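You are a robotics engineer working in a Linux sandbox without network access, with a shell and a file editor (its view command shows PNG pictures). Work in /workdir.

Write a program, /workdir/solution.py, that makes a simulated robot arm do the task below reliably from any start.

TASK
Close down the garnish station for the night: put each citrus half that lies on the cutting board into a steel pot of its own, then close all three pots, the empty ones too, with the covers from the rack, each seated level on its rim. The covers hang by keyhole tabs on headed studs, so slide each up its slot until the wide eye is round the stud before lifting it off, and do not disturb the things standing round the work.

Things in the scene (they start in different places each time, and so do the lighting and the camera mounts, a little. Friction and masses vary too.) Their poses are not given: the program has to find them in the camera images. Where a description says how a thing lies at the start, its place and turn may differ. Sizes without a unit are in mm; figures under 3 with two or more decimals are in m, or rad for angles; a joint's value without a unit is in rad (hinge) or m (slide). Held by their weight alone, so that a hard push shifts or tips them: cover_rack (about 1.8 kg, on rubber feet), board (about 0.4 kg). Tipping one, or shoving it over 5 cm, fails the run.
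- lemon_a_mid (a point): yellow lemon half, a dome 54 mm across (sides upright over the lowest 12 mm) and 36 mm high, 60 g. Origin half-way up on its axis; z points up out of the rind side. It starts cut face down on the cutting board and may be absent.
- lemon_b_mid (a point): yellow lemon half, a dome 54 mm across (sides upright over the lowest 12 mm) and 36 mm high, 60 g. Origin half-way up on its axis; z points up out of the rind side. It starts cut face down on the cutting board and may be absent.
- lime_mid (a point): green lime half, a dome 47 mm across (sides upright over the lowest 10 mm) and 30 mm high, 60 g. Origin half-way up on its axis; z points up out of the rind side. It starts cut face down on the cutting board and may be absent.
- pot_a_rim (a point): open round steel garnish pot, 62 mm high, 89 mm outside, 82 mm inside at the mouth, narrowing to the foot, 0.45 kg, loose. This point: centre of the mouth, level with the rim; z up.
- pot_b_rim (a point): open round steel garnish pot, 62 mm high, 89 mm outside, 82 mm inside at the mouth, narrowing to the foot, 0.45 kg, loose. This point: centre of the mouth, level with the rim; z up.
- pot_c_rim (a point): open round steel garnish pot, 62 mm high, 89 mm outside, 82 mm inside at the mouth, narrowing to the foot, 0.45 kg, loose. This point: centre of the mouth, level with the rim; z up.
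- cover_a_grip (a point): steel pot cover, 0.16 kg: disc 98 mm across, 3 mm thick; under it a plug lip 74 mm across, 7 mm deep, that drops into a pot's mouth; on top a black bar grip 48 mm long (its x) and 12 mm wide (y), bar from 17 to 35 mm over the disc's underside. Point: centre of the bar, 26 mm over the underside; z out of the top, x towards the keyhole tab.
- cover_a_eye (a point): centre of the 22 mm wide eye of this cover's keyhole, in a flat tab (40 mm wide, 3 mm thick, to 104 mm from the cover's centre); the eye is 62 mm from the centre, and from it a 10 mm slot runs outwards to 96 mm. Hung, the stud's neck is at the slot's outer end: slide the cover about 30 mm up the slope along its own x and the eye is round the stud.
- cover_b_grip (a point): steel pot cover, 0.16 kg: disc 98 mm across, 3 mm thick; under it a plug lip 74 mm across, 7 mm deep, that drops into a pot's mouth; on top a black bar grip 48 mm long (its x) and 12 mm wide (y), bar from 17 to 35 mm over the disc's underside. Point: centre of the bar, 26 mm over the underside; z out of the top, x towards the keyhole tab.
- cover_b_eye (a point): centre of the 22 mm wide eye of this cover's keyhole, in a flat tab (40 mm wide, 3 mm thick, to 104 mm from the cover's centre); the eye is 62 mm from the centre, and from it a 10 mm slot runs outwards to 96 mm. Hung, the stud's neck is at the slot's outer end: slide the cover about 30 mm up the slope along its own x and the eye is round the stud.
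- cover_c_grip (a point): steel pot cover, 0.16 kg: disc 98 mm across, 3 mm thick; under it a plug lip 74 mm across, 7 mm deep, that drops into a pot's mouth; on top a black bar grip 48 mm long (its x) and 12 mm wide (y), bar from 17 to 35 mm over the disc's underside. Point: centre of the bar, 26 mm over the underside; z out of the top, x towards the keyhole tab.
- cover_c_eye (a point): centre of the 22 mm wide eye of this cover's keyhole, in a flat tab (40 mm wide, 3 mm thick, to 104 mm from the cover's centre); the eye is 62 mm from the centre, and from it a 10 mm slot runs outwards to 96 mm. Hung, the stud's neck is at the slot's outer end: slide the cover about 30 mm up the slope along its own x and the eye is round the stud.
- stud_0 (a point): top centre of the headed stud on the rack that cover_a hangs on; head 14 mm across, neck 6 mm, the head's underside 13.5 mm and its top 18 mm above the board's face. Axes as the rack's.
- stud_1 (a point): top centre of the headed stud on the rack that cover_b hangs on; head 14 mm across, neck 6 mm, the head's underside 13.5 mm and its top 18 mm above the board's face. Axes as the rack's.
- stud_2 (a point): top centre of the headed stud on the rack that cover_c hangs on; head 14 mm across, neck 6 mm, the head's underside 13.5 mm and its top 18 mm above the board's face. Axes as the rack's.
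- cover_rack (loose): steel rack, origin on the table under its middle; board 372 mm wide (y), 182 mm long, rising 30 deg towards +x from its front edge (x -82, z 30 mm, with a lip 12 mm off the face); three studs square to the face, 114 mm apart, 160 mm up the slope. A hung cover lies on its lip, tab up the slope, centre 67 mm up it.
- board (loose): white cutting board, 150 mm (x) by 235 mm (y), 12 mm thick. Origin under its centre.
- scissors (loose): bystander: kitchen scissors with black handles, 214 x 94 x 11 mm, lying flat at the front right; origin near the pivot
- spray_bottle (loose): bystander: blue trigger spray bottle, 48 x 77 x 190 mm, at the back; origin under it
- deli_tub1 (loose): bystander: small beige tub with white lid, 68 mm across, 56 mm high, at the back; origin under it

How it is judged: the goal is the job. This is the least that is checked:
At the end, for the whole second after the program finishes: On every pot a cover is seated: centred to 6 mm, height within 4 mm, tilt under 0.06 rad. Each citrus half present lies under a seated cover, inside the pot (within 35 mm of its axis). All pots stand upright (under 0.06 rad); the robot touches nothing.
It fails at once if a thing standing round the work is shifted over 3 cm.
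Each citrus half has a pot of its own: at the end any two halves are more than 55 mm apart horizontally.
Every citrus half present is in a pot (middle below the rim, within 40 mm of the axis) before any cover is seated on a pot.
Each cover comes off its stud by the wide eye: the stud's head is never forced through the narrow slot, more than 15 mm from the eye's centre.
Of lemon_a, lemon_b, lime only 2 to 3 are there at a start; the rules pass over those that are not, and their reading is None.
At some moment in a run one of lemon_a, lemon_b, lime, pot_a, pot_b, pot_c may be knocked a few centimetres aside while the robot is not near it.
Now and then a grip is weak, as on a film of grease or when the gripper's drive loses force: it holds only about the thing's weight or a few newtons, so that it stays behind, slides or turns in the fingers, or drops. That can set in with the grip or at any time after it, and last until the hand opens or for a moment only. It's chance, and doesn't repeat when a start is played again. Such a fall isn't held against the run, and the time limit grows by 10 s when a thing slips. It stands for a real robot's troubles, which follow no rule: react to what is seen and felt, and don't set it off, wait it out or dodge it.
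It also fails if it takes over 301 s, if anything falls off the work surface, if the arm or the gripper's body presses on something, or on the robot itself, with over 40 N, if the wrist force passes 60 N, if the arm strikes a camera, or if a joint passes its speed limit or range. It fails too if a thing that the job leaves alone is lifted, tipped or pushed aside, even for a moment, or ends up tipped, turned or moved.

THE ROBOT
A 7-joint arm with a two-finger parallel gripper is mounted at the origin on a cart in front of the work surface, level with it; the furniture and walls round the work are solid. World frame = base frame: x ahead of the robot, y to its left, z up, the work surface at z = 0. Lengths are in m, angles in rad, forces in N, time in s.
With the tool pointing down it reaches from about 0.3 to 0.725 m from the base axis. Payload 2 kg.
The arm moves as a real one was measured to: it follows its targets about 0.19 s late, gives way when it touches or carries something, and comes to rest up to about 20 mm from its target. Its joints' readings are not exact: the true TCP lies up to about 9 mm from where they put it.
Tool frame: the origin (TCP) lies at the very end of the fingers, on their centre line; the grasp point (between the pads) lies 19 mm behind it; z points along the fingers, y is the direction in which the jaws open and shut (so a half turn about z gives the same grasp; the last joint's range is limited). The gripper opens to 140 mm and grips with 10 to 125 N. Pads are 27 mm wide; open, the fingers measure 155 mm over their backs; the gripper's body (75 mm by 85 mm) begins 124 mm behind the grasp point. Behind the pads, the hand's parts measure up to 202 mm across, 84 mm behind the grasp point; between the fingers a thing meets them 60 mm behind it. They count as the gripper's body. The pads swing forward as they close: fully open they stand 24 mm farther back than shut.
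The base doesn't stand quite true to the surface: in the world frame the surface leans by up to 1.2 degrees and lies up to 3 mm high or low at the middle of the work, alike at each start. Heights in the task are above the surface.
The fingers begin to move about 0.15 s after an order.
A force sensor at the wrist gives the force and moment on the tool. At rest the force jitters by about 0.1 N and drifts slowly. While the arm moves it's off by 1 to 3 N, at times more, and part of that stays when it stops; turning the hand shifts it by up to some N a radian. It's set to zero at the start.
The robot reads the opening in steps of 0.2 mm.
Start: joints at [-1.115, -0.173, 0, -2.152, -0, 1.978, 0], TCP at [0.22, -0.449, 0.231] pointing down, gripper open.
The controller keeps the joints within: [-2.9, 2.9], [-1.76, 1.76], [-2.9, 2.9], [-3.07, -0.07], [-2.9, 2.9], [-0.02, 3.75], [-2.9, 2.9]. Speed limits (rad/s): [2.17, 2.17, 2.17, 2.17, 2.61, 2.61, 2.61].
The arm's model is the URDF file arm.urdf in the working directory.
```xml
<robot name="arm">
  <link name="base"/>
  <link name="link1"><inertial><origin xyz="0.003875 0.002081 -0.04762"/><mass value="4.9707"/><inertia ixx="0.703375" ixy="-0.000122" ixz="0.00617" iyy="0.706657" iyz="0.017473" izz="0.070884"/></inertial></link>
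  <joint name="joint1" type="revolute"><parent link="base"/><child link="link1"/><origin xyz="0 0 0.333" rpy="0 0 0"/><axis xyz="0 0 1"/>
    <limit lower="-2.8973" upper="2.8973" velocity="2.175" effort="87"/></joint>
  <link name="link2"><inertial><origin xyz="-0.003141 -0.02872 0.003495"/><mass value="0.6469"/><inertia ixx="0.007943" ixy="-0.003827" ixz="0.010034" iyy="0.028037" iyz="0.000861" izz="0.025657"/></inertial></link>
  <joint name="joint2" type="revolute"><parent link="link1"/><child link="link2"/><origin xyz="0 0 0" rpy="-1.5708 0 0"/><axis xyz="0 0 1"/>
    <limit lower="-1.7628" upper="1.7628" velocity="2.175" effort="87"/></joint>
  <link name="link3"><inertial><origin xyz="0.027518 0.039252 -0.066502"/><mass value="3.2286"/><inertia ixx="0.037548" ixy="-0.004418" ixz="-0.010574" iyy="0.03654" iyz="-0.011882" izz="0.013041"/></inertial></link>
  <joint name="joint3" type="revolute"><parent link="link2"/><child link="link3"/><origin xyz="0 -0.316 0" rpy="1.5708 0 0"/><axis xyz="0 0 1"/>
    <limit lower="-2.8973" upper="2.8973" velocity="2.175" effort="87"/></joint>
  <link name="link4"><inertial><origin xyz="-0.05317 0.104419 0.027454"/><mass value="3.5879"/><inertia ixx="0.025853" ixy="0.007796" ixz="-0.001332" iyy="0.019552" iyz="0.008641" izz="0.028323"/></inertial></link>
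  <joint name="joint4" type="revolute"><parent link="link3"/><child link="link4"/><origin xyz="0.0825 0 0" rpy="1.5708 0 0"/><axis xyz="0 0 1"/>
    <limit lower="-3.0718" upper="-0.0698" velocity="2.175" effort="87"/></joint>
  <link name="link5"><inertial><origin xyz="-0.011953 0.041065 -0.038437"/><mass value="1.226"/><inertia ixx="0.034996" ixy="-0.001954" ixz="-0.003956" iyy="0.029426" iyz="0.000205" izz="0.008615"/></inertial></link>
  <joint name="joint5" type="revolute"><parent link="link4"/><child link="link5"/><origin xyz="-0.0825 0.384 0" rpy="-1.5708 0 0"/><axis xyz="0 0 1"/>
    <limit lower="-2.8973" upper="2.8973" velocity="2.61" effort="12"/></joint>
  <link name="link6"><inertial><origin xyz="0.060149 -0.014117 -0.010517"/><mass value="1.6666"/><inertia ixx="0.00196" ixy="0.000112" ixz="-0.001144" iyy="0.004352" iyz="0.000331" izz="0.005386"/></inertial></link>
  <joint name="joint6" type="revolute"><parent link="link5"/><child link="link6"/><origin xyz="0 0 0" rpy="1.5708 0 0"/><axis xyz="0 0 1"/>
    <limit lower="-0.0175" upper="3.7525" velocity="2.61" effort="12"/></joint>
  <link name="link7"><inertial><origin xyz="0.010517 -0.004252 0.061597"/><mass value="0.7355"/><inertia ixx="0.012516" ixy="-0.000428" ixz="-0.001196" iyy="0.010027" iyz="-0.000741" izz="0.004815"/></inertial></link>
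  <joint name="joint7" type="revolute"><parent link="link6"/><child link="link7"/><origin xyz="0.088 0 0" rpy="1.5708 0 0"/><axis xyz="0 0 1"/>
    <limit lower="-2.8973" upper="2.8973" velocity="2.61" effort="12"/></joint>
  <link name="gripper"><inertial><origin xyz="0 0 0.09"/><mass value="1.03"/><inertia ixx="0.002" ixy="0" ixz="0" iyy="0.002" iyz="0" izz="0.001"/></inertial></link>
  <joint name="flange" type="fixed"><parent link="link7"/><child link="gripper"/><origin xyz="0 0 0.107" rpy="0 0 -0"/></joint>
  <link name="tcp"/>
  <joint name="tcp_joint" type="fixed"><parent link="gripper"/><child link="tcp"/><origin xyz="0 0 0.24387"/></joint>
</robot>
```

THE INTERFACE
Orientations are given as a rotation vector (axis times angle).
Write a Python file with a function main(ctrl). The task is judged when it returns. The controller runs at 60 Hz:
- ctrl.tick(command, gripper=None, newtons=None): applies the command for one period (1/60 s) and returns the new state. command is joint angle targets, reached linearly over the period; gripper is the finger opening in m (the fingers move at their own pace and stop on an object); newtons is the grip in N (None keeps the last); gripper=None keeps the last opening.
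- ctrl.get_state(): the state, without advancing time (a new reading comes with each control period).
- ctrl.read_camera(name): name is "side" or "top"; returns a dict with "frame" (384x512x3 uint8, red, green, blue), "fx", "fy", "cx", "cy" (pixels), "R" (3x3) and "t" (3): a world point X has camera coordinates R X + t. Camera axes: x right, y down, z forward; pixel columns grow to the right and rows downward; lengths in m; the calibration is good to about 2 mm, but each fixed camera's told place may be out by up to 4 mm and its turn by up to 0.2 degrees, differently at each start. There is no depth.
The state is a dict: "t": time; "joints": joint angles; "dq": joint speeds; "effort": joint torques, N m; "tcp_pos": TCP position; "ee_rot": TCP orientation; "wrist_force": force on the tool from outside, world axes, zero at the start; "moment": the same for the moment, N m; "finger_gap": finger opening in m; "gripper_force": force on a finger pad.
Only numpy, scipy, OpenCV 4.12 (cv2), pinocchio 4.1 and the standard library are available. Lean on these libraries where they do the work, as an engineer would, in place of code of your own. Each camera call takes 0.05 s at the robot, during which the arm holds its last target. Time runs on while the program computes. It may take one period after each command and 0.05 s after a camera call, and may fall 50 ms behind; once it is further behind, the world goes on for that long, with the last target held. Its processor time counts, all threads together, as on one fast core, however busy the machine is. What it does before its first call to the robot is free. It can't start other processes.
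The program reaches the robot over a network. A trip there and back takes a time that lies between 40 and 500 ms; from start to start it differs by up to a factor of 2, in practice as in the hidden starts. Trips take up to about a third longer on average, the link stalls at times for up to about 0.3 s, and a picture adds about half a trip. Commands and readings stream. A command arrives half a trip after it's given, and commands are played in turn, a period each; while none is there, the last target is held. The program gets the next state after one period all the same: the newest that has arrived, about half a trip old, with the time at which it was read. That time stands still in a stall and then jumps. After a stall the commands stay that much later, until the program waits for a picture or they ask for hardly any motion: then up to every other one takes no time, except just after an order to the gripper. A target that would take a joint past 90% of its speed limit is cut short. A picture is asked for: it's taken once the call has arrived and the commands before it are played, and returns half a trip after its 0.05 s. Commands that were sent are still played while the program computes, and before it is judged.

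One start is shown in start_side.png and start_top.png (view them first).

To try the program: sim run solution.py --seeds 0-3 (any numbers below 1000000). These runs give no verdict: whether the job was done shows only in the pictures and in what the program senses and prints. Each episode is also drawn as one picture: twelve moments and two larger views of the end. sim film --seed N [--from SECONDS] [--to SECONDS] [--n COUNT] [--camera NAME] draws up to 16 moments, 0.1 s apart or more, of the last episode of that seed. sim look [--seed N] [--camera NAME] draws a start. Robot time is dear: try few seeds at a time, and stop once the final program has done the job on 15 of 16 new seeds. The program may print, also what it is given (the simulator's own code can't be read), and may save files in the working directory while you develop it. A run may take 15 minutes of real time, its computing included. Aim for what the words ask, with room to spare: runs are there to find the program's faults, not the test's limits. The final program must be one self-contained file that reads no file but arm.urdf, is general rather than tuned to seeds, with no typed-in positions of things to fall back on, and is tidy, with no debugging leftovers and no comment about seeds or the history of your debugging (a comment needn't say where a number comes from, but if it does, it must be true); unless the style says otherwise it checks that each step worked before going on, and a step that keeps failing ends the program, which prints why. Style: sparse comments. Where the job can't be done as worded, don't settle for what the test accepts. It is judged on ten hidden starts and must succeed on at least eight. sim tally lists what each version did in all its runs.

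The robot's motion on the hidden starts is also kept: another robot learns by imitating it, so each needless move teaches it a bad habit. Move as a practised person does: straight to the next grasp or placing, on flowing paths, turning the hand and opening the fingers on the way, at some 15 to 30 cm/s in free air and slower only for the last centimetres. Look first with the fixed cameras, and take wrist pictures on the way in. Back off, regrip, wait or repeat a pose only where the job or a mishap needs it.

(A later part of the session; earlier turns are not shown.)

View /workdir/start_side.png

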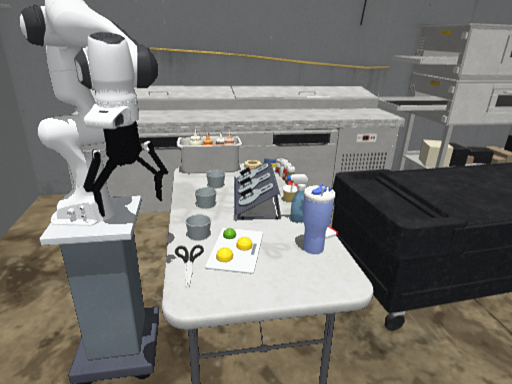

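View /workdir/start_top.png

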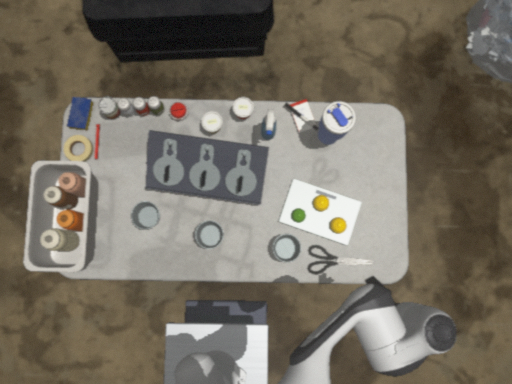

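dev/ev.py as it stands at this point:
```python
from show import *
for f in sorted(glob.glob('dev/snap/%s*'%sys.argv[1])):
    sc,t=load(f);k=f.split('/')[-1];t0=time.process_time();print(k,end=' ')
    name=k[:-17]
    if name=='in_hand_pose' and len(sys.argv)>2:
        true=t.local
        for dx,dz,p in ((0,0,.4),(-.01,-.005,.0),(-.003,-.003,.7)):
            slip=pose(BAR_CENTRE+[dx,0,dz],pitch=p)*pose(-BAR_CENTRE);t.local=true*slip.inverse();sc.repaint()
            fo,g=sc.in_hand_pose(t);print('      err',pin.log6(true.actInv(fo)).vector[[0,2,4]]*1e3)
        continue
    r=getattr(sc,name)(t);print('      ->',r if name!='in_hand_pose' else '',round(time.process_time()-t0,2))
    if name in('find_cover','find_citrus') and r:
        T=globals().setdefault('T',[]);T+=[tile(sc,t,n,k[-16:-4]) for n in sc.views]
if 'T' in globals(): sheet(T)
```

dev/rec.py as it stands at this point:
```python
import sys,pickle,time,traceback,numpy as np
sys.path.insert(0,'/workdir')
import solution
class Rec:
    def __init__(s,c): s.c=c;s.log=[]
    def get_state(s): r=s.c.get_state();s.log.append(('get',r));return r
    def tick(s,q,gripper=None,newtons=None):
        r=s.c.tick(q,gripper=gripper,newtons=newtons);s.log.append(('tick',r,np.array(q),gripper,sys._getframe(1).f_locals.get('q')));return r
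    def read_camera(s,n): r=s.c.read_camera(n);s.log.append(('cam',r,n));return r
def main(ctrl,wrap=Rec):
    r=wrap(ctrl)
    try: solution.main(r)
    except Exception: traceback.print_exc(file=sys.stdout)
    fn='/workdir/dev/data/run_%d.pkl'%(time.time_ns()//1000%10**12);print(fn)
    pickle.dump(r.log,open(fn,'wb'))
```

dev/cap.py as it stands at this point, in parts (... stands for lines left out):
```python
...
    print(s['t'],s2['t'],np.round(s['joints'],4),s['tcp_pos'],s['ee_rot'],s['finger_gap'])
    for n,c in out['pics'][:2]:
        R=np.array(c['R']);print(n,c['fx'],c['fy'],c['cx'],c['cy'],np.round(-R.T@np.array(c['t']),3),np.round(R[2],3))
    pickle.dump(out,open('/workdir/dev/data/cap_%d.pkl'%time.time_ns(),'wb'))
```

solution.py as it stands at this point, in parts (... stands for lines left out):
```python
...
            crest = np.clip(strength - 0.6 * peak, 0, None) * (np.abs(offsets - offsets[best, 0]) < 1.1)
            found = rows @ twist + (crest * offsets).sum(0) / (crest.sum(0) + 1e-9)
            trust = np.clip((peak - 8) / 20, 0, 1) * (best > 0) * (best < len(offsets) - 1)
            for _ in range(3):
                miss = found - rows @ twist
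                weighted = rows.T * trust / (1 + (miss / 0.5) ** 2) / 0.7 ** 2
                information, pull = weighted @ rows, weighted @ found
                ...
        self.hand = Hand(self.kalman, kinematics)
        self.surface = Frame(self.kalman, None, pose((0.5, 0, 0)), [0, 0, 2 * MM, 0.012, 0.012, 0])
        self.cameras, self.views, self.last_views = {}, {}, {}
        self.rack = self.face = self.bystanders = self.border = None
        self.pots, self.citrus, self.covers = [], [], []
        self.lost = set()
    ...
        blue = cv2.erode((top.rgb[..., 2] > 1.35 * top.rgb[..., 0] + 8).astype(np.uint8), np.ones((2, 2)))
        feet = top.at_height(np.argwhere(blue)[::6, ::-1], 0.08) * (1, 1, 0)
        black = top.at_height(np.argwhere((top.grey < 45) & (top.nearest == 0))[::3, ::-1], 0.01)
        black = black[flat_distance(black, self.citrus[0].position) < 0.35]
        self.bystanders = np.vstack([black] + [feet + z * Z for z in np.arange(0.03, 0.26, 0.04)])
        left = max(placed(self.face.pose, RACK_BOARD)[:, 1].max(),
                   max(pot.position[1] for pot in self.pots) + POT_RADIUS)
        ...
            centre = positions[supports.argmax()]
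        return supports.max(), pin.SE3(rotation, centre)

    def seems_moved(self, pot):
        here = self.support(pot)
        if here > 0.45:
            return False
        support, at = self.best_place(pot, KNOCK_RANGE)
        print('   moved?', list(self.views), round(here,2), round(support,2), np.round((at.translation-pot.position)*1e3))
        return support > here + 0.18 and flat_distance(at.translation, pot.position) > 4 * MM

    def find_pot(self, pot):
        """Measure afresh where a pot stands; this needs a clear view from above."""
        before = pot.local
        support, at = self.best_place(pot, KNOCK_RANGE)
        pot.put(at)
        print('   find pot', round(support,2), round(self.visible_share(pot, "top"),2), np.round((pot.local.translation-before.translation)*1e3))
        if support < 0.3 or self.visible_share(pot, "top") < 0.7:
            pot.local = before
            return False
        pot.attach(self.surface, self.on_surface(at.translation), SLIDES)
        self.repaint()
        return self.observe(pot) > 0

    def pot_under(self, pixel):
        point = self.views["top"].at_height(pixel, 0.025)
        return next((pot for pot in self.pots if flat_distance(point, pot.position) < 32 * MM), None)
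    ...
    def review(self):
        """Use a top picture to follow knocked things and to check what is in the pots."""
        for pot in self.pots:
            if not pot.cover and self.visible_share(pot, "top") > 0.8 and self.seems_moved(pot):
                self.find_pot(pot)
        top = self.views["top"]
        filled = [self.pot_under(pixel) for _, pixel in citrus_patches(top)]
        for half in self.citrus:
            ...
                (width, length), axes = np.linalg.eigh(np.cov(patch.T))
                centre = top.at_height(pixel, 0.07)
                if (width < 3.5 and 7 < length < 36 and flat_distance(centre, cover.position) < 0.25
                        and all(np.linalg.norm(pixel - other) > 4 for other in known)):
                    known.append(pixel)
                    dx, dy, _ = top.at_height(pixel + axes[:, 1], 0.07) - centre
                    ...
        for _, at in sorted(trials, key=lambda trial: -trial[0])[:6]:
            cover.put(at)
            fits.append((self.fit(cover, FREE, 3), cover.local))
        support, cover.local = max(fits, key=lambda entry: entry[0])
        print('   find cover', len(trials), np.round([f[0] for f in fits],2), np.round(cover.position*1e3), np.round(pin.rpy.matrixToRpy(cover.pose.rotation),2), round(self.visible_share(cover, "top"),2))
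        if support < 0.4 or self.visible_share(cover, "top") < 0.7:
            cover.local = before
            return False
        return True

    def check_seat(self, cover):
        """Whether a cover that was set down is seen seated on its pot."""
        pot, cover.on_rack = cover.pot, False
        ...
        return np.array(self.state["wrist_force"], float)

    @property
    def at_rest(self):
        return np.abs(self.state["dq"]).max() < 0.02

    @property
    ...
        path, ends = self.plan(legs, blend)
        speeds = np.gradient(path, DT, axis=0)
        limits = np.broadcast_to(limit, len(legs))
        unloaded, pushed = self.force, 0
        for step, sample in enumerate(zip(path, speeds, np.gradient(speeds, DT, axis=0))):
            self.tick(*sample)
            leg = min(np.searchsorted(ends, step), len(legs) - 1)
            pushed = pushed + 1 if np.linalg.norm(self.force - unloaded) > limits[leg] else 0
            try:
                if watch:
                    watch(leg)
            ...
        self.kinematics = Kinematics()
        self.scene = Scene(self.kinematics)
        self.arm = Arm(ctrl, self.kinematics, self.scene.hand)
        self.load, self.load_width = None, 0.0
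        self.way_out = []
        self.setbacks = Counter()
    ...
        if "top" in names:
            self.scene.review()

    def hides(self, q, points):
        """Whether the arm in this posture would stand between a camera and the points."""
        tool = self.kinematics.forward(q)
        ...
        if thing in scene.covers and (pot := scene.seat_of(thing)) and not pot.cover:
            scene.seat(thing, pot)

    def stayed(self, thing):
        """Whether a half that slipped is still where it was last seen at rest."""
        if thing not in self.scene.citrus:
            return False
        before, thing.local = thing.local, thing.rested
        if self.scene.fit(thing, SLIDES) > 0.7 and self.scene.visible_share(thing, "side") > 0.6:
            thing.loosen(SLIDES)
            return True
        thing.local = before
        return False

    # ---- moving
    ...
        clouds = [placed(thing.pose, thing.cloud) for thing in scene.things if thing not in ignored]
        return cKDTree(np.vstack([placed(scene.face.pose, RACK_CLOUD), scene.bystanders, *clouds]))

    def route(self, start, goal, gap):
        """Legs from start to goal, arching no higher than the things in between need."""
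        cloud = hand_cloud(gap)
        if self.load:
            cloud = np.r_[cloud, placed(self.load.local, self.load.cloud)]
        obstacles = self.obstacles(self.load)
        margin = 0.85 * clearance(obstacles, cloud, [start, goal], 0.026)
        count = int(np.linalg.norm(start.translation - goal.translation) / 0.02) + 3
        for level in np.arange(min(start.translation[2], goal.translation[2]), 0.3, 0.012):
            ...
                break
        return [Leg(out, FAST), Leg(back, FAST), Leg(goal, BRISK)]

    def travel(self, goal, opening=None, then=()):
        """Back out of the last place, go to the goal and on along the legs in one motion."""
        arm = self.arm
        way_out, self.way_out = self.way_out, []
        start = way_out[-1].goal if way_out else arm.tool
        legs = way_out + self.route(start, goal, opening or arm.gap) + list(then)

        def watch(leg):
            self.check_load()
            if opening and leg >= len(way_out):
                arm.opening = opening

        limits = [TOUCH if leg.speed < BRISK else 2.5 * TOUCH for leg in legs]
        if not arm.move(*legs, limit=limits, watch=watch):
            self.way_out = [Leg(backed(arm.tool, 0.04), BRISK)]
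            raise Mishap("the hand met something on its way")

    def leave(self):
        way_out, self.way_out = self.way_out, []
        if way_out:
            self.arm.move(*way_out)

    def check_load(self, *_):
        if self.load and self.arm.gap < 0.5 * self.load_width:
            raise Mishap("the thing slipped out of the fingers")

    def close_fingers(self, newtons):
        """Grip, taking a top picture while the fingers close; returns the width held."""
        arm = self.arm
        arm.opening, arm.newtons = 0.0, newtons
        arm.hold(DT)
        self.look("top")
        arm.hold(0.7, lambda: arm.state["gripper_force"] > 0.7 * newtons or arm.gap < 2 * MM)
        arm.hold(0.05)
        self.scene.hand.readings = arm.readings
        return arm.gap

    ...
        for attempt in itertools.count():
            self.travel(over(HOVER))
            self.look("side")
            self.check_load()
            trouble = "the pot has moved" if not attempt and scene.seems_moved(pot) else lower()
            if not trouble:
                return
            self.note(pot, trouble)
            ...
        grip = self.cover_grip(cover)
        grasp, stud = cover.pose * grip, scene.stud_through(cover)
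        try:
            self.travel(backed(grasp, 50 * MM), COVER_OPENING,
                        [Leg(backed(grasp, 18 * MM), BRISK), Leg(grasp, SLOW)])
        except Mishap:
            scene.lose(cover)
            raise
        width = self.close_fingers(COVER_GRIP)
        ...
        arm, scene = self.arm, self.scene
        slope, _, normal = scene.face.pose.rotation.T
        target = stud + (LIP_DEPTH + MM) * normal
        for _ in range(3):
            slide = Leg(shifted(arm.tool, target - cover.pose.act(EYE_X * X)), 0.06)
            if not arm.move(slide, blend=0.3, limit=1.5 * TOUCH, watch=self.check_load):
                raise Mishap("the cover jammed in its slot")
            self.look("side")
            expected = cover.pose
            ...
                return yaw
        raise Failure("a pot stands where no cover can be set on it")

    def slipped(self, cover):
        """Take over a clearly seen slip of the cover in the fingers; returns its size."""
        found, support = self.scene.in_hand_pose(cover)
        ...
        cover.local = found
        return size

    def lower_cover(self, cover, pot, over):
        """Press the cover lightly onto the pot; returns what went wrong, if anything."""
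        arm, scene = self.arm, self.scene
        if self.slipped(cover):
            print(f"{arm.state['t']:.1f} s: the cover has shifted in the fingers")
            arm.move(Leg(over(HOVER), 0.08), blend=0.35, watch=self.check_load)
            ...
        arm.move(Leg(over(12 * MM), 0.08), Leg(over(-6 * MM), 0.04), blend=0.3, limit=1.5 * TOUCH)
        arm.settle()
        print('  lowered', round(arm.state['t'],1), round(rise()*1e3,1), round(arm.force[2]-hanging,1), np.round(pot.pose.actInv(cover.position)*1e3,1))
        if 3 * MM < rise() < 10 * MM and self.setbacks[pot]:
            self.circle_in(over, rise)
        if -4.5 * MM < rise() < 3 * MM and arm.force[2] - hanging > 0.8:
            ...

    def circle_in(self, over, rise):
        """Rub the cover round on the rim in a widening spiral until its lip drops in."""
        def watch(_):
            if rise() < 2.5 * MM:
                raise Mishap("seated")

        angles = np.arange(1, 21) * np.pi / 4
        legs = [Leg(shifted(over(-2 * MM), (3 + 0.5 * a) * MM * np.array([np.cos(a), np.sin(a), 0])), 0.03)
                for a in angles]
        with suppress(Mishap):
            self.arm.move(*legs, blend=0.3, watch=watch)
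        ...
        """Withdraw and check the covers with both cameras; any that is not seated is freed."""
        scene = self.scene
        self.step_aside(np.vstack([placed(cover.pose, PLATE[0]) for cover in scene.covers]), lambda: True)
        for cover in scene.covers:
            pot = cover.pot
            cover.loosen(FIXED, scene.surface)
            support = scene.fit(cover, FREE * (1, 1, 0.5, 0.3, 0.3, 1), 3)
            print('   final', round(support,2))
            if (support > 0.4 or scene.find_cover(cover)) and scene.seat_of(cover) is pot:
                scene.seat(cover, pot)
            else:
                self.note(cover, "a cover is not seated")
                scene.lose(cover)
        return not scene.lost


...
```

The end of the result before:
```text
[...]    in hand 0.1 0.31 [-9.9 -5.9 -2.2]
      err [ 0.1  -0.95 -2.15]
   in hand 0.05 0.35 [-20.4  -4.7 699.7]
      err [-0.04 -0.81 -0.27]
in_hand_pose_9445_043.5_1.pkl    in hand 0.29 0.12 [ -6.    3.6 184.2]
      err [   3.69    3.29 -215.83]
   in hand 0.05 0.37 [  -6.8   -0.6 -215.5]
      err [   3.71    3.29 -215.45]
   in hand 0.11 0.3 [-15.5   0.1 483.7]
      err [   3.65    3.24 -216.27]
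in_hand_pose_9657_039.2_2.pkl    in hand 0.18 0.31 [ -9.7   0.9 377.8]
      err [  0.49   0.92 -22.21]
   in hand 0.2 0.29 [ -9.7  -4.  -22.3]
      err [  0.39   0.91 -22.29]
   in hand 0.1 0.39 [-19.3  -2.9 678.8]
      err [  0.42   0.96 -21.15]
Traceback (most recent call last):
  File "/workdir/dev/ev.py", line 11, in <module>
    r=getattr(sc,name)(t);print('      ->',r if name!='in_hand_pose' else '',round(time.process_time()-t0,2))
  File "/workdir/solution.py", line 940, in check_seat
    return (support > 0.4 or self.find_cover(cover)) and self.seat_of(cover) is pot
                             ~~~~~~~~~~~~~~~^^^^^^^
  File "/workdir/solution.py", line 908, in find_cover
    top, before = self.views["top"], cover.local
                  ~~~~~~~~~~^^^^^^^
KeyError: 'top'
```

```bash
cd /workdir; python3 - <<'E'
exec(open('/workdir/dev/ed.py').read())
cut("    def seems_moved(","    def pot_under(",'''    def seems_moved(self, pot):
        """Whether the pictures speak against a pot standing where it stood."""
        here = self.support(pot)
        print('   moved?', list(self.views), round(here,2))
        return here < 0.1 or here < 0.35 and self.best_place(pot, 0.06)[0] > here + 0.18

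    def find_pot(self, pot, least_support=0.3):
        """Measure afresh where a pot stands; this needs a clear view from above."""
        before = pot.local
        support, at = self.best_place(pot, KNOCK_RANGE)
        pot.put(at)
        print('   find pot', round(support,2), round(self.visible_share(pot, "top"),2), np.round((pot.local.translation-before.translation)*1e3))
        if support < least_support or self.visible_share(pot, "top") < 0.7:
            pot.local = before
            return False
        pot.attach(self.surface, self.on_surface(at.translation), SLIDES)
        self.repaint()
        return self.observe(pot) > 0

''')
rep("                self.find_pot(pot)\n        top","                self.find_pot(pot, 0.4)\n        top")
rep("if not pot.cover and self.visible_share","if not pot.cover and not self.lost and self.visible_share")
rep("self.rack = self.face = self.bystanders = self.border = None","self.rack = self.face = self.scissors = self.bystanders = self.border = None")
rep('''        black = black[flat_distance(black, self.citrus[0].position) < 0.35]
        self.bystanders = np.vstack([black] + ''','''        self.scissors = black[np.array([within_reach(point) for point in black], bool)]
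        self.bystanders = np.vstack([self.scissors] + ''')
rep('''                        and all(np.linalg.norm(pixel - other) > 4 for other in known)):''','''                        and np.all(flat_distance(self.scissors, top.at_height(pixel, 0.01)) > 6 * MM)
                        and all(np.linalg.norm(pixel - other) > 4 for other in known)):''')
rep('''        support, cover.local = max(fits, key=lambda entry: entry[0])
''','''        support, cover.local = max(fits, key=lambda entry: entry[0])
        support = self.lay_flat(cover, support)
''')
rep("if support < 0.4 or self.visible_share(cover, \"top\") < 0.7:","if support < 0.5 or self.visible_share(cover, \"top\") < 0.7:")
rep("    def check_seat(",'''    def lay_flat(self, cover, support):
        """Prefer a pose square to the table or the rack if it fits about as well."""
        before, bar = cover.local, cover.pose.act(BAR_CENTRE)
        for base in (self.surface.pose, self.face.pose):
            local = base.actInv(cover.pose)
            if tilt_of(local) < 0.25:
                rotation = (base * pose(yaw=yaw_of(local))).rotation
                cover.put(pin.SE3(rotation, bar - rotation @ BAR_CENTRE))
                flat = self.fit(cover, RESTS, 3)
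                print('   flat', round(flat,2))
                if flat > support - 0.04:
                    return flat
                cover.local = before
        return support

    def check_seat(''')
# guard
rep('''        unloaded, pushed = self.force, 0''','''        first, pushed = self.force, 0''')
rep('''            pushed = pushed + 1 if np.linalg.norm(self.force - unloaded) > limits[leg] else 0
''','''            grown = np.linalg.norm(self.force) - np.linalg.norm(first) > limits[leg] / 2
            pushed = pushed + 1 if grown and np.linalg.norm(self.force - first) > limits[leg] else 0
''')
rep('''    @property
    def at_rest(''','''    @property
    def gripping(self):
        return self.state["gripper_force"] > 0.6 * self.newtons

    @property
    def at_rest(''')
cut("    def hides(self","    def stayed(",'''    def hidden_share(self, view, q, points):
        """The share of the points that the arm in this posture would hide in a view."""
        tool = self.kinematics.forward(q)
        solids = self.kinematics.arm_solids(q) + [placed(tool, self.hand_and_load(self.arm.gap))]
        pixels, depths = view.project(points), view.in_camera(points)[:, 2]
        hidden = np.zeros(len(points), bool)
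        for solid in solids:
            _, _, normals, offsets = view.hull(solid)
            hidden |= ((pixels @ normals.T - offsets).max(1) < 0) & (depths > view.in_camera(solid.mean(0))[2])
        return hidden.mean()

    def lookout(self, points, tried):
        """A tool pose close by, and away from those tried, that leaves the points in sight."""
        scene, now = self.scene, self.arm.tool
        bearing = np.arctan2(now.translation[1], now.translation[0])
        front = min(pot.position[0] for pot in scene.pots) - POT_RADIUS if self.load else 0
        spots = []
        for radius, angle, z in grid((0.42, 0.56), np.arange(-1, 0.7, 0.12), (0.17, 0.26)):
            point = np.array([radius * np.cos(angle), radius * np.sin(angle), z])
            if (point[0] > front and point[1] < scene.border[0, 1] - 0.12
                    and all(flat_distance(point, other.translation) > 0.15 for other in tried)):
                spot = pose(point, yaw_of(now) + (angle - bearing) / 2) * DOWN
                spots.append((np.linalg.norm(point - now.translation), spot))
        least, best = np.inf, None
        for distance, spot in sorted(spots, key=lambda entry: entry[0]):
            if distance > least:
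                break
            q = self.kinematics.inverse(spot, self.arm.readings, 5)
            cost = distance + sum(weight * self.hidden_share(scene.last_views[name], q, points)
                                  for name, weight in (("top", 2), ("side", 0.4)))
            if cost < least and self.kinematics.reaches(spot, q):
                least, best = cost, spot
        return best

    def step_aside(self, points, found):
        """Uncover the points and look, from other places if need be, until found() is true."""
        tried = []
        while len(tried) < 3 and (spot := self.lookout(points, tried)):
            tried.append(spot)
            self.travel(spot)
            self.look("side", "top")
            if found():
                return True
        return False

    def find_lost(self, thing):
        scene = self.scene
        self.look("side", "top")
        if thing in scene.citrus:
            name, finder = f"the {thing.kind} half", lambda: scene.find_citrus(thing)
            found = self.stayed(thing)
        else:
            name, finder = "a cover", lambda: scene.find_on_stud(thing) or scene.find_cover(thing)
            found = scene.find_on_stud(thing)
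        around = thing.position * (1, 1, 0) + np.r_[ring(0.11, 0.04, 12), ring(0.05, 0.04, 8)]
        if not (found or self.step_aside(around, finder)):
            raise Failure(f"{name} was lost and cannot be seen lying where it could be gripped")
        scene.lost.remove(thing)
        if thing in scene.covers and (pot := scene.seat_of(thing)) and not pot.cover:
            scene.seat(thing, pot)

''')
rep('''        if thing not in self.scene.citrus:
            return False
        before, thing.local = thing.local, thing.rested
        if self.scene.fit(thing, SLIDES) > 0.7 and self.scene.visible_share(thing, "side") > 0.6:
            thing.loosen(SLIDES)
            return True
        thing.local = before
''','''        before, half.local = half.local, half.rested
        if self.scene.fit(half, SLIDES) > 0.7 and self.scene.visible_share(half, "side") > 0.5:
            half.loosen(SLIDES)
            return True
        half.local = before
''')
rep("def stayed(self, thing):","def stayed(self, half):")
rep('''        cloud = hand_cloud(gap)
        if self.load:
            cloud = np.r_[cloud, placed(self.load.local, self.load.cloud)]
        obstacles = self.obstacles(self.load)
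''','''        obstacles, cloud = self.obstacles(self.load), self.hand_and_load(gap)
''')
rep('''    def route(self''','''    def hand_and_load(self, gap):
        return np.vstack([hand_cloud(gap)] + ([placed(self.load.local, self.load.cloud)] if self.load else []))

    def route(self''')
cut("    def travel(","    def close_fingers(",'''    def travel(self, goal, opening=None, then=()):
        """Back out of the last place, go to the goal and on along the legs in one motion."""
        arm = self.arm
        way_out, self.way_out = self.way_out, []
        start = way_out[-1].goal if way_out else arm.tool
        legs = way_out + self.route(start, goal, opening or arm.gap) + list(then)
        under_way = False

        def watch(leg):
            nonlocal under_way
            under_way = leg >= len(way_out)
            self.check_load()
            if opening and under_way:
                arm.opening = opening

        if arm.move(*legs, limit=[TOUCH if leg.speed < BRISK else 2.5 * TOUCH for leg in legs], watch=watch):
            return
        self.way_out = [Leg(backed(arm.tool, 0.045), BRISK)]
        if not (self.load and under_way):
            raise Mishap("the hand met something on its way")
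        self.note(self.load, "the load met something on its way")
        self.travel(goal, opening, then)

    def check_load(self, *_):
        if self.load:
            self.grip_faltered |= not self.arm.gripping
            if self.arm.gap < 0.5 * self.load_width:
                raise Mishap("the thing slipped out of the fingers")

''')
rep('''lambda: arm.state["gripper_force"] > 0.7 * newtons or arm.gap < 2 * MM)
        arm.hold(0.05)
''','''lambda: arm.gripping or arm.gap < 2 * MM)
        arm.hold(0.05)
        self.grip_faltered = False
''')
rep("self.load, self.load_width = None, 0.0","self.load, self.load_width, self.grip_faltered = None, 0.0, False")
rep('''        try:
            self.travel(backed(grasp, 50 * MM), COVER_OPENING,
                        [Leg(backed(grasp, 18 * MM), BRISK), Leg(grasp, SLOW)])
        except''','''        offset = grasp.actInv(arm.tool.translation)
        try:
            if stud is not None and np.all(np.abs(offset) < np.array([40, 4, 16]) * MM):
                self.way_out = []
                arm.move(Leg(grasp, 0.08), blend=0.3, limit=TOUCH)
            else:
                self.travel(backed(grasp, 50 * MM), COVER_OPENING,
                            [Leg(backed(grasp, 18 * MM), BRISK), Leg(grasp, SLOW)])
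        except''')
rep('''        for _ in range(3):
            slide = Leg''','''
        def watch(_):
            if not arm.gripping:
                raise Mishap("the grip on the cover went slack")

        for _ in range(3):
            slide = Leg''')
rep("limit=1.5 * TOUCH, watch=self.check_load):\n                raise Mishap(\"the cover jammed","limit=1.5 * TOUCH, watch=watch):\n                raise Mishap(\"the cover jammed")
cut("    def slipped(","    def lower_cover(",'''    def has_sagged(self, cover, suspected):
        """Take over a slip of the cover in the fingers. Shadows can mimic one, so it must be plain."""
        found, gain = self.scene.in_hand_pose(cover)
        ends = np.array([BAR_CENTRE, 50 * MM * X, -50 * MM * X])
        size = np.linalg.norm(placed(found, ends) - placed(cover.local, ends), axis=1).max()
        if size < 4.5 * MM or gain < (0.08 if suspected else 0.22):
            return False
        cover.local = found
        return True

''')
rep("if self.slipped(cover):","if self.has_sagged(cover, self.grip_faltered or self.setbacks[cover, pot]):")
rep("and self.setbacks[pot]:","and self.setbacks[cover, pot]:")
rep('''        self.check_load()
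        self.way_out = [Leg(shifted(arm.tool, (HOVER + 5 * MM - rise()) * Z), BRISK)]
''','''        self.check_load()
        self.setbacks[cover, pot] += 1
        self.way_out = [Leg(shifted(arm.tool, HOVER * Z), BRISK)]
''')
cut("        for cover in scene.covers:\n            pot = cover.pot","        return not scene.lost",'''        for cover in scene.covers:
            if scene.check_seat(cover):
                scene.seat(cover, cover.pot)
            else:
                self.note(cover, "a cover is not seated")
                scene.lose(cover)
''')
save()
E
python3 dev/ev.py find_cover; python3 dev/ev.py check_seat_4750
cat > dev/inj.py <<'E'
# Test harness: lets go of the load part-way through chosen carries.
import sys,random,time,numpy as np
sys.path.insert(0,'/workdir');sys.path.insert(0,'/workdir/dev')
import rec
class Inj(rec.Rec):
    n=0;k=0;held=False;drop=None;start=None
    rng=random.Random(time.time_ns())
    def tick(s,q,gripper=None,newtons=None):
        st=s.log[-1][1] if s.log[-1][0]!='cam' else None
        held=gripper==0.0
        if held and not s.held:
            s.start=np.array(st['tcp_pos']);cover=newtons>30
            s.drop=None
            if s.rng.random()<(.6 if cover else .35) and s.n<4 and s.k<=0:
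                s.drop=s.rng.uniform(.045,.17) if cover else s.rng.uniform(.03,.3)
            s.k-=1;s.left=12
        s.held=held
        if held and s.drop and st and np.linalg.norm(st['tcp_pos']-s.start)>s.drop and s.left>0:
            if s.left==12: print('INJECT',round(st['t'],1),np.round(st['tcp_pos'],3));s.n+=1;s.k=1;s.g=st['finger_gap']+.006
            s.left-=1;gripper=s.g
        return super().tick(q,gripper,newtons)
def main(ctrl): rec.main(ctrl,Inj)
E
time sim run dev/inj.py --seeds 4-7
```

```text
find_cover_9445_048.1_1.pkl check_seat_4750_038.7_0.pkl    final 0.72
   seat [ 1.2 -0.8 61.6] 0.014
      -> True 0.05
check_seat_4750_038.7_1.pkl    final 0.73
   seat [ 2.1 -0.5 60.8] 0.025
      -> True 0.04
check_seat_4750_038.7_2.pkl    final 0.72
   seat [-0.3 -0.3 61.5] 0.015
      -> True 0.01
seed 4: ran (50.83 s, 1.28 s of it while the program computed)
  peaks (forces smoothed over 0.04 s; joint_speed as a share of its limit): {'wrist_N': 11.8, 'joint_speed': 0.54}
  printed:
       moved? ['top'] 0.96
       moved? ['top'] 0.75
      citrus grip 4.3 44.1 [-0.4 -0.1 -9.7]
       moved? ['side'] 0.42
       moved? ['top'] 0.81
       moved? ['top'] 0.76
      citrus grip 11.7 51.4 [  0.3   0.3 -12.3]
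       moved? ['side'] 0.37
       moved? ['top'] 0.88
       moved? ['top'] 0.81
      cover grip 18.2 10.1 [ 3.  -1.1 13.6] [-0.9 -0.7  1.7]
       on stud 0.69 [ 99.4 113.5   7.7]
      eye 1.2 [-0.8 -0.7 -0.5] [ 0.7 -0.2 -1.5]
    INJECT 20.4 [0.528 0.198 0.117]
    21.0 s: the thing slipped out of the fingers
       on stud 0.06 [ 64.6 114.7   8.1]
       on stud 0.02 [ 64.4 114.3   8. ]
       flat 0.68
       find cover 8 [0.   0.69 0.69 0.69 0.69 0.42 0.49] [441. 199.  61.] [ 0.02 -0.01  0.02] 1.0
       seat [ 0.1  0.4 61.9] 0.017
       moved? ['top'] 0.88
      cover grip 26.5 10.1 [ 3.  -0.5 13.4] [-1.5 -0.   2.8]
       on stud 0.74 [99.3  0.   7.7]
      eye 0.7 [-0.6  0.  -0.5] [ 0.6 -0.1 -1.2]
       moved? ['side'] 0.39
       in hand 0.35 -0.0 [  0.2  -1.  -22. ]
      lowered 30.4 -0.5 5.4 [ 1.4 -0.3 61.5]
       moved? ['top'] 0.89
      cover grip 33.0 10.1 [ 2.8 -0.2 13.4] [-1.3 -0.2  1.4]
       on stud 0.72 [  97.1 -114.4    6.8]
      eye -0.4 [0.6 0.3 0.4] [ 0.6 -0.1 -1.9]
    INJECT 35.0 [ 0.591 -0.056  0.121]
    35.9 s: the thing slipped out of the fingers
       on stud 0.03 [  96.8 -113.8    7.4]
       on stud 0.02 [87.3  0.1  7.1]
       on stud 0.03 [ 64.4 114.3   8. ]
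       on stud 0.02 [  96.1 -114.     7.6]
       on stud 0.02 [64.2  0.1  7.6]
       on stud 0.02 [ 64.2 114.3   8. ]
       flat 0.48
       find cover 8 [0.   0.54 0.51 0.5  0.52 0.54 0.53] [ 503. -124.    1.] [-0.13  0.01 -2.99] 0.81
       seat [62.8 61.9  4.2] 0.127
      cover grip 41.3 10.8 [ 0.3  0.5 14.9] [ 1.1 -1.2  3.7]
       moved? ['side'] 0.0
    43.0 s: the pot has moved
       moved? ['side', 'top'] 0.17
       find pot 0.74 1.0 [-12. -10.   0.]
       find pot 0.73 1.0 [-0.  0.  0.]
       in hand 0.42 0.02 [-1.2  0.6 12. ]
      lowered 47.4 -2.4 3.8 [ 1.8 -0.7 59.6]
       final 0.54
       seat [ 2.  -1.2 60.3] 0.014
       final 0.7
       seat [ 2.4 -0.7 61.7] 0.024
       final 0.7
       seat [ 0.1  0.4 62.2] 0.025
    Done: the citrus is in the pots and all three covers are seated.
    /workdir/dev/data/run_219396731867.pkl
seed 5: ran (49.74 s, 0.98 s of it while the program computed)
  peaks (forces smoothed over 0.04 s; joint_speed as a share of its limit): {'wrist_N': 7.69, 'joint_speed': 0.54}
  printed:
       moved? ['top'] 0.7
       moved? ['top'] 0.78
      citrus grip 4.2 44.5 [-0.3  0.1 -9.6]
       moved? ['side'] 0.53
       moved? ['top'] 0.69
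       moved? ['top'] 0.77
      citrus grip 12.0 51.6 [  0.2   0.2 -12.2]
    INJECT 13.0 [ 0.573 -0.329  0.09 ]
    14.0 s: the thing slipped out of the fingers
       find citrus 1.0 [ 479. -239.   15.] 0.04
       moved? ['top'] 0.69
       moved? ['top'] 0.77
      citrus grip 19.3 50.8 [-1.8  6.5 -8.9]
       moved? ['side'] 0.56
       moved? ['top'] 0.85
       moved? ['top'] 0.76
      cover grip 25.6 10.1 [ 3.2 -0.8 13.4] [-2.  -0.9  1.3]
       on stud 0.8 [ 98.2 113.8   6.6]
      eye 0.1 [-0.1  0.1 -0.2] [-0.5 -0.3 -1.9]
    INJECT 27.8 [0.55  0.178 0.113]
    28.4 s: the thing slipped out of the fingers
       on stud 0.01 [ 77.3 114.2   7.8]
       on stud 0.02 [ 63.5 114.2   7.7]
       flat 0.61
       find cover 32 [0.   0.63 0.62 0.63 0.63 0.55 0.53] [472. 161.  60.] [ 0.02 -0.    0.02] 1.0
       seat [-0.5 -0.3 59.7] 0.008
       moved? ['top'] 0.85
      cover grip 34.7 10.1 [ 2.9 -0.5 13.4] [-2.1 -0.4  1.8]
       on stud 0.79 [98.3 -0.2  7.3]
      eye 0.2 [-0.   0.1 -0.2] [-0.5 -0.4 -1.9]
       moved? ['side'] 0.49
       in hand 0.46 0.01 [ 0.3 -1.2 17. ]
      lowered 38.6 -0.6 4.4 [ 1.1 -0.2 61.4]
       moved? ['top'] 0.84
      cover grip 41.2 10.1 [ 2.7 -0.2 13.4] [-2.3 -0.5  1.6]
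       on stud 0.76 [  98.4 -114.1    7.2]
      eye -0.1 [-0.5  0.4 -0.5] [-0.6 -0.7 -1.7]
    INJECT 43.6 [ 0.531 -0.104  0.112]
       moved? ['side'] 0.32
       in hand 0.15 0.41 [  5.9 -25.  -62.4]
    44.4 s: the cover has shifted in the fingers
      lowered 46.2 -0.6 3.5 [ 1.4 -0.7 61.4]
       final 0.64
       seat [ 0.7  0.7 59.4] 0.036
       final 0.71
       seat [ 2.6 -0.7 60.5] 0.01
       final 0.6
       seat [-0.4 -0.1 59.5] 0.017
    Done: the citrus is in the pots and all three covers are seated.
    /workdir/dev/data/run_219388921267.pkl
seed 6: ran (69.58 s, 1.75 s of it while the program computed)
  peaks (forces smoothed over 0.04 s; joint_speed as a share of its limit): {'wrist_N': 7.48, 'joint_speed': 0.5}
  printed:
       moved? ['top'] 0.86
       moved? ['top'] 0.73
       moved? ['top'] 0.72
      citrus grip 4.1 51.4 [ -0.7   0.2 -11.8]
       moved? ['side'] 0.37
       moved? ['top'] 0.85
       moved? ['top'] 0.74
       moved? ['top'] 0.71
      citrus grip 14.3 51.6 [  0.2   0.6 -12. ]
       moved? ['side'] 0.58
       moved? ['top'] 0.85
       moved? ['top'] 0.77
       moved? ['top'] 0.7
      citrus grip 23.5 44.5 [ 0.3  0.5 -9.6]
       moved? ['side'] 0.47
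       moved? ['top'] 0.83
       moved? ['top'] 0.56
      cover grip 30.5 10.1 [ 2.9 -0.4 13.5] [-2.7  0.   1.3]
       on stud 0.81 [ 97.8 113.6   6.2]
      eye 0.4 [0.5 0.3 0.3] [-1.  -0.1 -2.1]
    INJECT 32.6 [0.606 0.144 0.121]
    33.5 s: the thing slipped out of the fingers
       on stud 0.02 [ 63.4 114.2   7.9]
       on stud 0.02 [ 63.4 114.1   7.9]
       flat 0.59
       find cover 16 [0.   0.61 0.51 0.56 0.6  0.61 0.58] [541. 238.   6.] [-0.   -0.   -2.27] 0.59
       on stud 0.02 [ 63.4 114.1   7.8]
       flat 0.53
       find cover 16 [0.   0.5  0.51 0.55 0.56 0.55 0.54] [541. 237.   7.] [-0.   -0.01  0.87] 0.92
       seat [ 38.4 -73.    5.8] 0.012
       moved? ['top'] 0.82
      cover grip 41.8 10.1 [ 2.1 -0.9 14.1] [-0.6 -0.2 -1.2]
       moved? ['side'] 0.09
    43.6 s: the pot has moved
       moved? ['side', 'top'] 0.61
       moved? ['side', 'top'] 0.16
       find pot 0.6 1.0 [-3. 11.  0.]
       find pot 0.61 1.0 [-0.  1.  0.]
       in hand 0.36 0.05 [ -0.6   0.1 -22.3]
      lowered 49.1 -0.9 2.6 [ 1.5 -0.1 61.1]
      cover grip 52.6 10.4 [ 2.9 -0.1 13.4] [-2.4 -0.2  2.8]
       on stud 0.79 [99.7  0.1  7.9]
      eye 0.9 [-0.8 -0.1 -0.7] [-0.7 -0.  -1. ]
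    INJECT 55.1 [0.521 0.078 0.111]
    55.7 s: the thing slipped out of the fingers
       on stud 0.03 [104.3  -0.    8.1]
       on stud 0.03 [ 63.4 114.2   7.9]
       on stud 0.03 [101.6   0.5   8. ]
       on stud 0.02 [ 63.2 114.1   7.9]
       flat 0.69
       find cover 16 [0.   0.69 0.69 0.69 0.69 0.53 0.53] [457. 130.  61.] [ 0.02 -0.01 -0.04] 1.0
       seat [ 0.6 -0.  61. ] 0.02
      cover grip 61.9 10.1 [ 2.8  0.  13.4] [-2.7  0.2  2.7]
       on stud 0.79 [  98.7 -113.9    7.9]
      eye 0.2 [-0.5  0.1 -0.5] [-0.6  0.2 -1.7]
       moved? ['side'] 0.37
       in hand 0.48 0.0 [  0.5  -0.6 -18.3]
      lowered 65.9 -1.3 4.3 [ 1.2 -0.3 60.7]
       final 0.73
       seat [ 2.3 -0.5 60.7] 0.015
       final 0.69
       seat [ 0.5  0.1 60.9] 0.034
       final 0.72
       seat [ 0.5 -0.9 61.3] 0.015
    Done: the citrus is in the pots and all three covers are seated.
    /workdir/dev/data/run_219423114086.pkl
seed 7: ran (72.09 s, 0.82 s of it while the program computed)
  peaks (forces smoothed over 0.04 s; joint_speed as a share of its limit): {'wrist_N': 11.96, 'joint_speed': 0.54}
  printed:
       moved? ['top'] 0.9
       moved? ['top'] 0.75
      citrus grip 4.2 51.4 [ -0.4   0.4 -12. ]
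       moved? ['side'] 0.33
       moved? ['top'] 0.94
       moved? ['top'] 0.79
      citrus grip 13.2 51.6 [  0.2   0.4 -12.3]
    INJECT 14.4 [ 0.555 -0.238  0.09 ]
    15.4 s: the thing slipped out of the fingers
       find citrus 1.0 [ 507. -137.   15.] 0.08
       moved? ['top'] 0.79
      citrus grip 20.9 51.4 [ -0.5   0.7 -12.1]
       moved? ['side'] 0.41
       moved? ['top'] 0.93
       moved? ['top'] 0.79
      citrus grip 27.8 44.5 [ 0.1  0.4 -9.9]
    INJECT 28.9 [ 0.501 -0.324  0.089]
    29.8 s: the thing slipped out of the fingers
       find citrus 0.98 [ 412. -223.   14.] 0.07
       moved? ['top'] 0.93
       moved? ['top'] 0.79
      citrus grip 34.9 43.4 [-1.9  1.6 -6.5]
       moved? ['side'] 0.05
    36.3 s: the pot has moved
       moved? ['side', 'top'] 0.07
       find pot 0.81 1.0 [-6. 25. -0.]
       moved? ['side', 'top'] 0.69
       find pot 0.81 1.0 [ 0. -0. -0.]
       moved? ['top'] 0.92
       moved? ['top'] 0.94
      cover grip 44.7 10.4 [ 2.9 -0.7 13.1] [-2.4  0.5  2.1]
       on stud 0.7 [ 99.3 113.9   7.3]
      eye 1.5 [0.3 0.6 0.1] [-0.5  0.3 -2.2]
       moved? ['side'] 0.31
       in hand 0.47 0.03 [-0.2  0.3 29.7]
      lowered 48.7 -0.2 5.4 [ 1.2 -0.2 61.8]
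       moved? ['top'] 0.92
      cover grip 51.7 10.4 [ 2.9 -0.3 13.4] [-2.5  0.4  3.1]
       on stud 0.69 [99.9  0.2  8.1]
      eye 1.2 [-0.7  0.2 -0.7] [-0.5  0.4 -1.5]
       moved? ['side'] 0.35
      lowered 55.9 -0.9 5.4 [ 1.3 -0.6 61.1]
      cover grip 58.5 10.4 [ 2.8 -0.2 13.3] [-2.4  0.8  1.3]
       on stud 0.71 [  97.8 -113.9    7.8]
      eye -0.3 [-0.1 -0.1 -0.1] [-0.5  0.2 -1.5]
    INJECT 60.9 [ 0.522 -0.074  0.112]
       moved? ['side'] 0.44
       in hand 0.18 0.19 [  16.6  -13.9 -144.6]
    61.6 s: the cover has shifted in the fingers
      lowered 63.4 12.2 12.0 [ 5.2 -1.4 74.2]
    63.4 s: the cover did not seat
       moved? ['side', 'top'] 0.77
       find pot 0.77 1.0 [ 0.  0. -0.]
       in hand 0.38 0.22 [ -2.8  -7.9 202.8]
    66.8 s: the cover has shifted in the fingers
      lowered 68.5 -0.6 4.3 [ 2.  -0.6 61.4]
       final 0.65
       seat [ 1.5  0.5 60.7] 0.032
       final 0.62
       seat [ 3.7  0.  60.4] 0.003
       final 0.7
       seat [ 2.9  1.1 62.1] 0.024
    Done: the citrus is in the pots and all three covers are seated.
    /workdir/dev/data/run_219434028419.pkl
seed 4 drawn, picture: /workdir/pics/film_23_4.png
seed 5 drawn, picture: /workdir/pics/film_23_5.png
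seed 6 drawn, picture: /workdir/pics/film_23_6.png
seed 7 drawn, picture: /workdir/pics/film_23_7.png
4 run
Traceback (most recent call last):
  File "/workdir/dev/ev.py", line 11, in <module>
    r=getattr(sc,name)(t);print('      ->',r if name!='in_hand_pose' else '',round(time.process_time()-t0,2))
  File "/workdir/solution.py", line 911, in find_cover
    for pixel, yaw in list(self.bar_sightings(cover)):
                      ~~~~^^^^^^^^^^^^^^^^^^^^^^^^^^^
  File "/workdir/solution.py", line 899, in bar_sightings
    and np.all(flat_distance(self.scissors, top.at_height(pixel, 0.01)) > 6 * MM)
                             ^^^^^^^^^^^^^
AttributeError: 'Scene' object has no attribute 'scissors'

real	2m16.173s
user	0m0.018s
sys	0m0.005s
```

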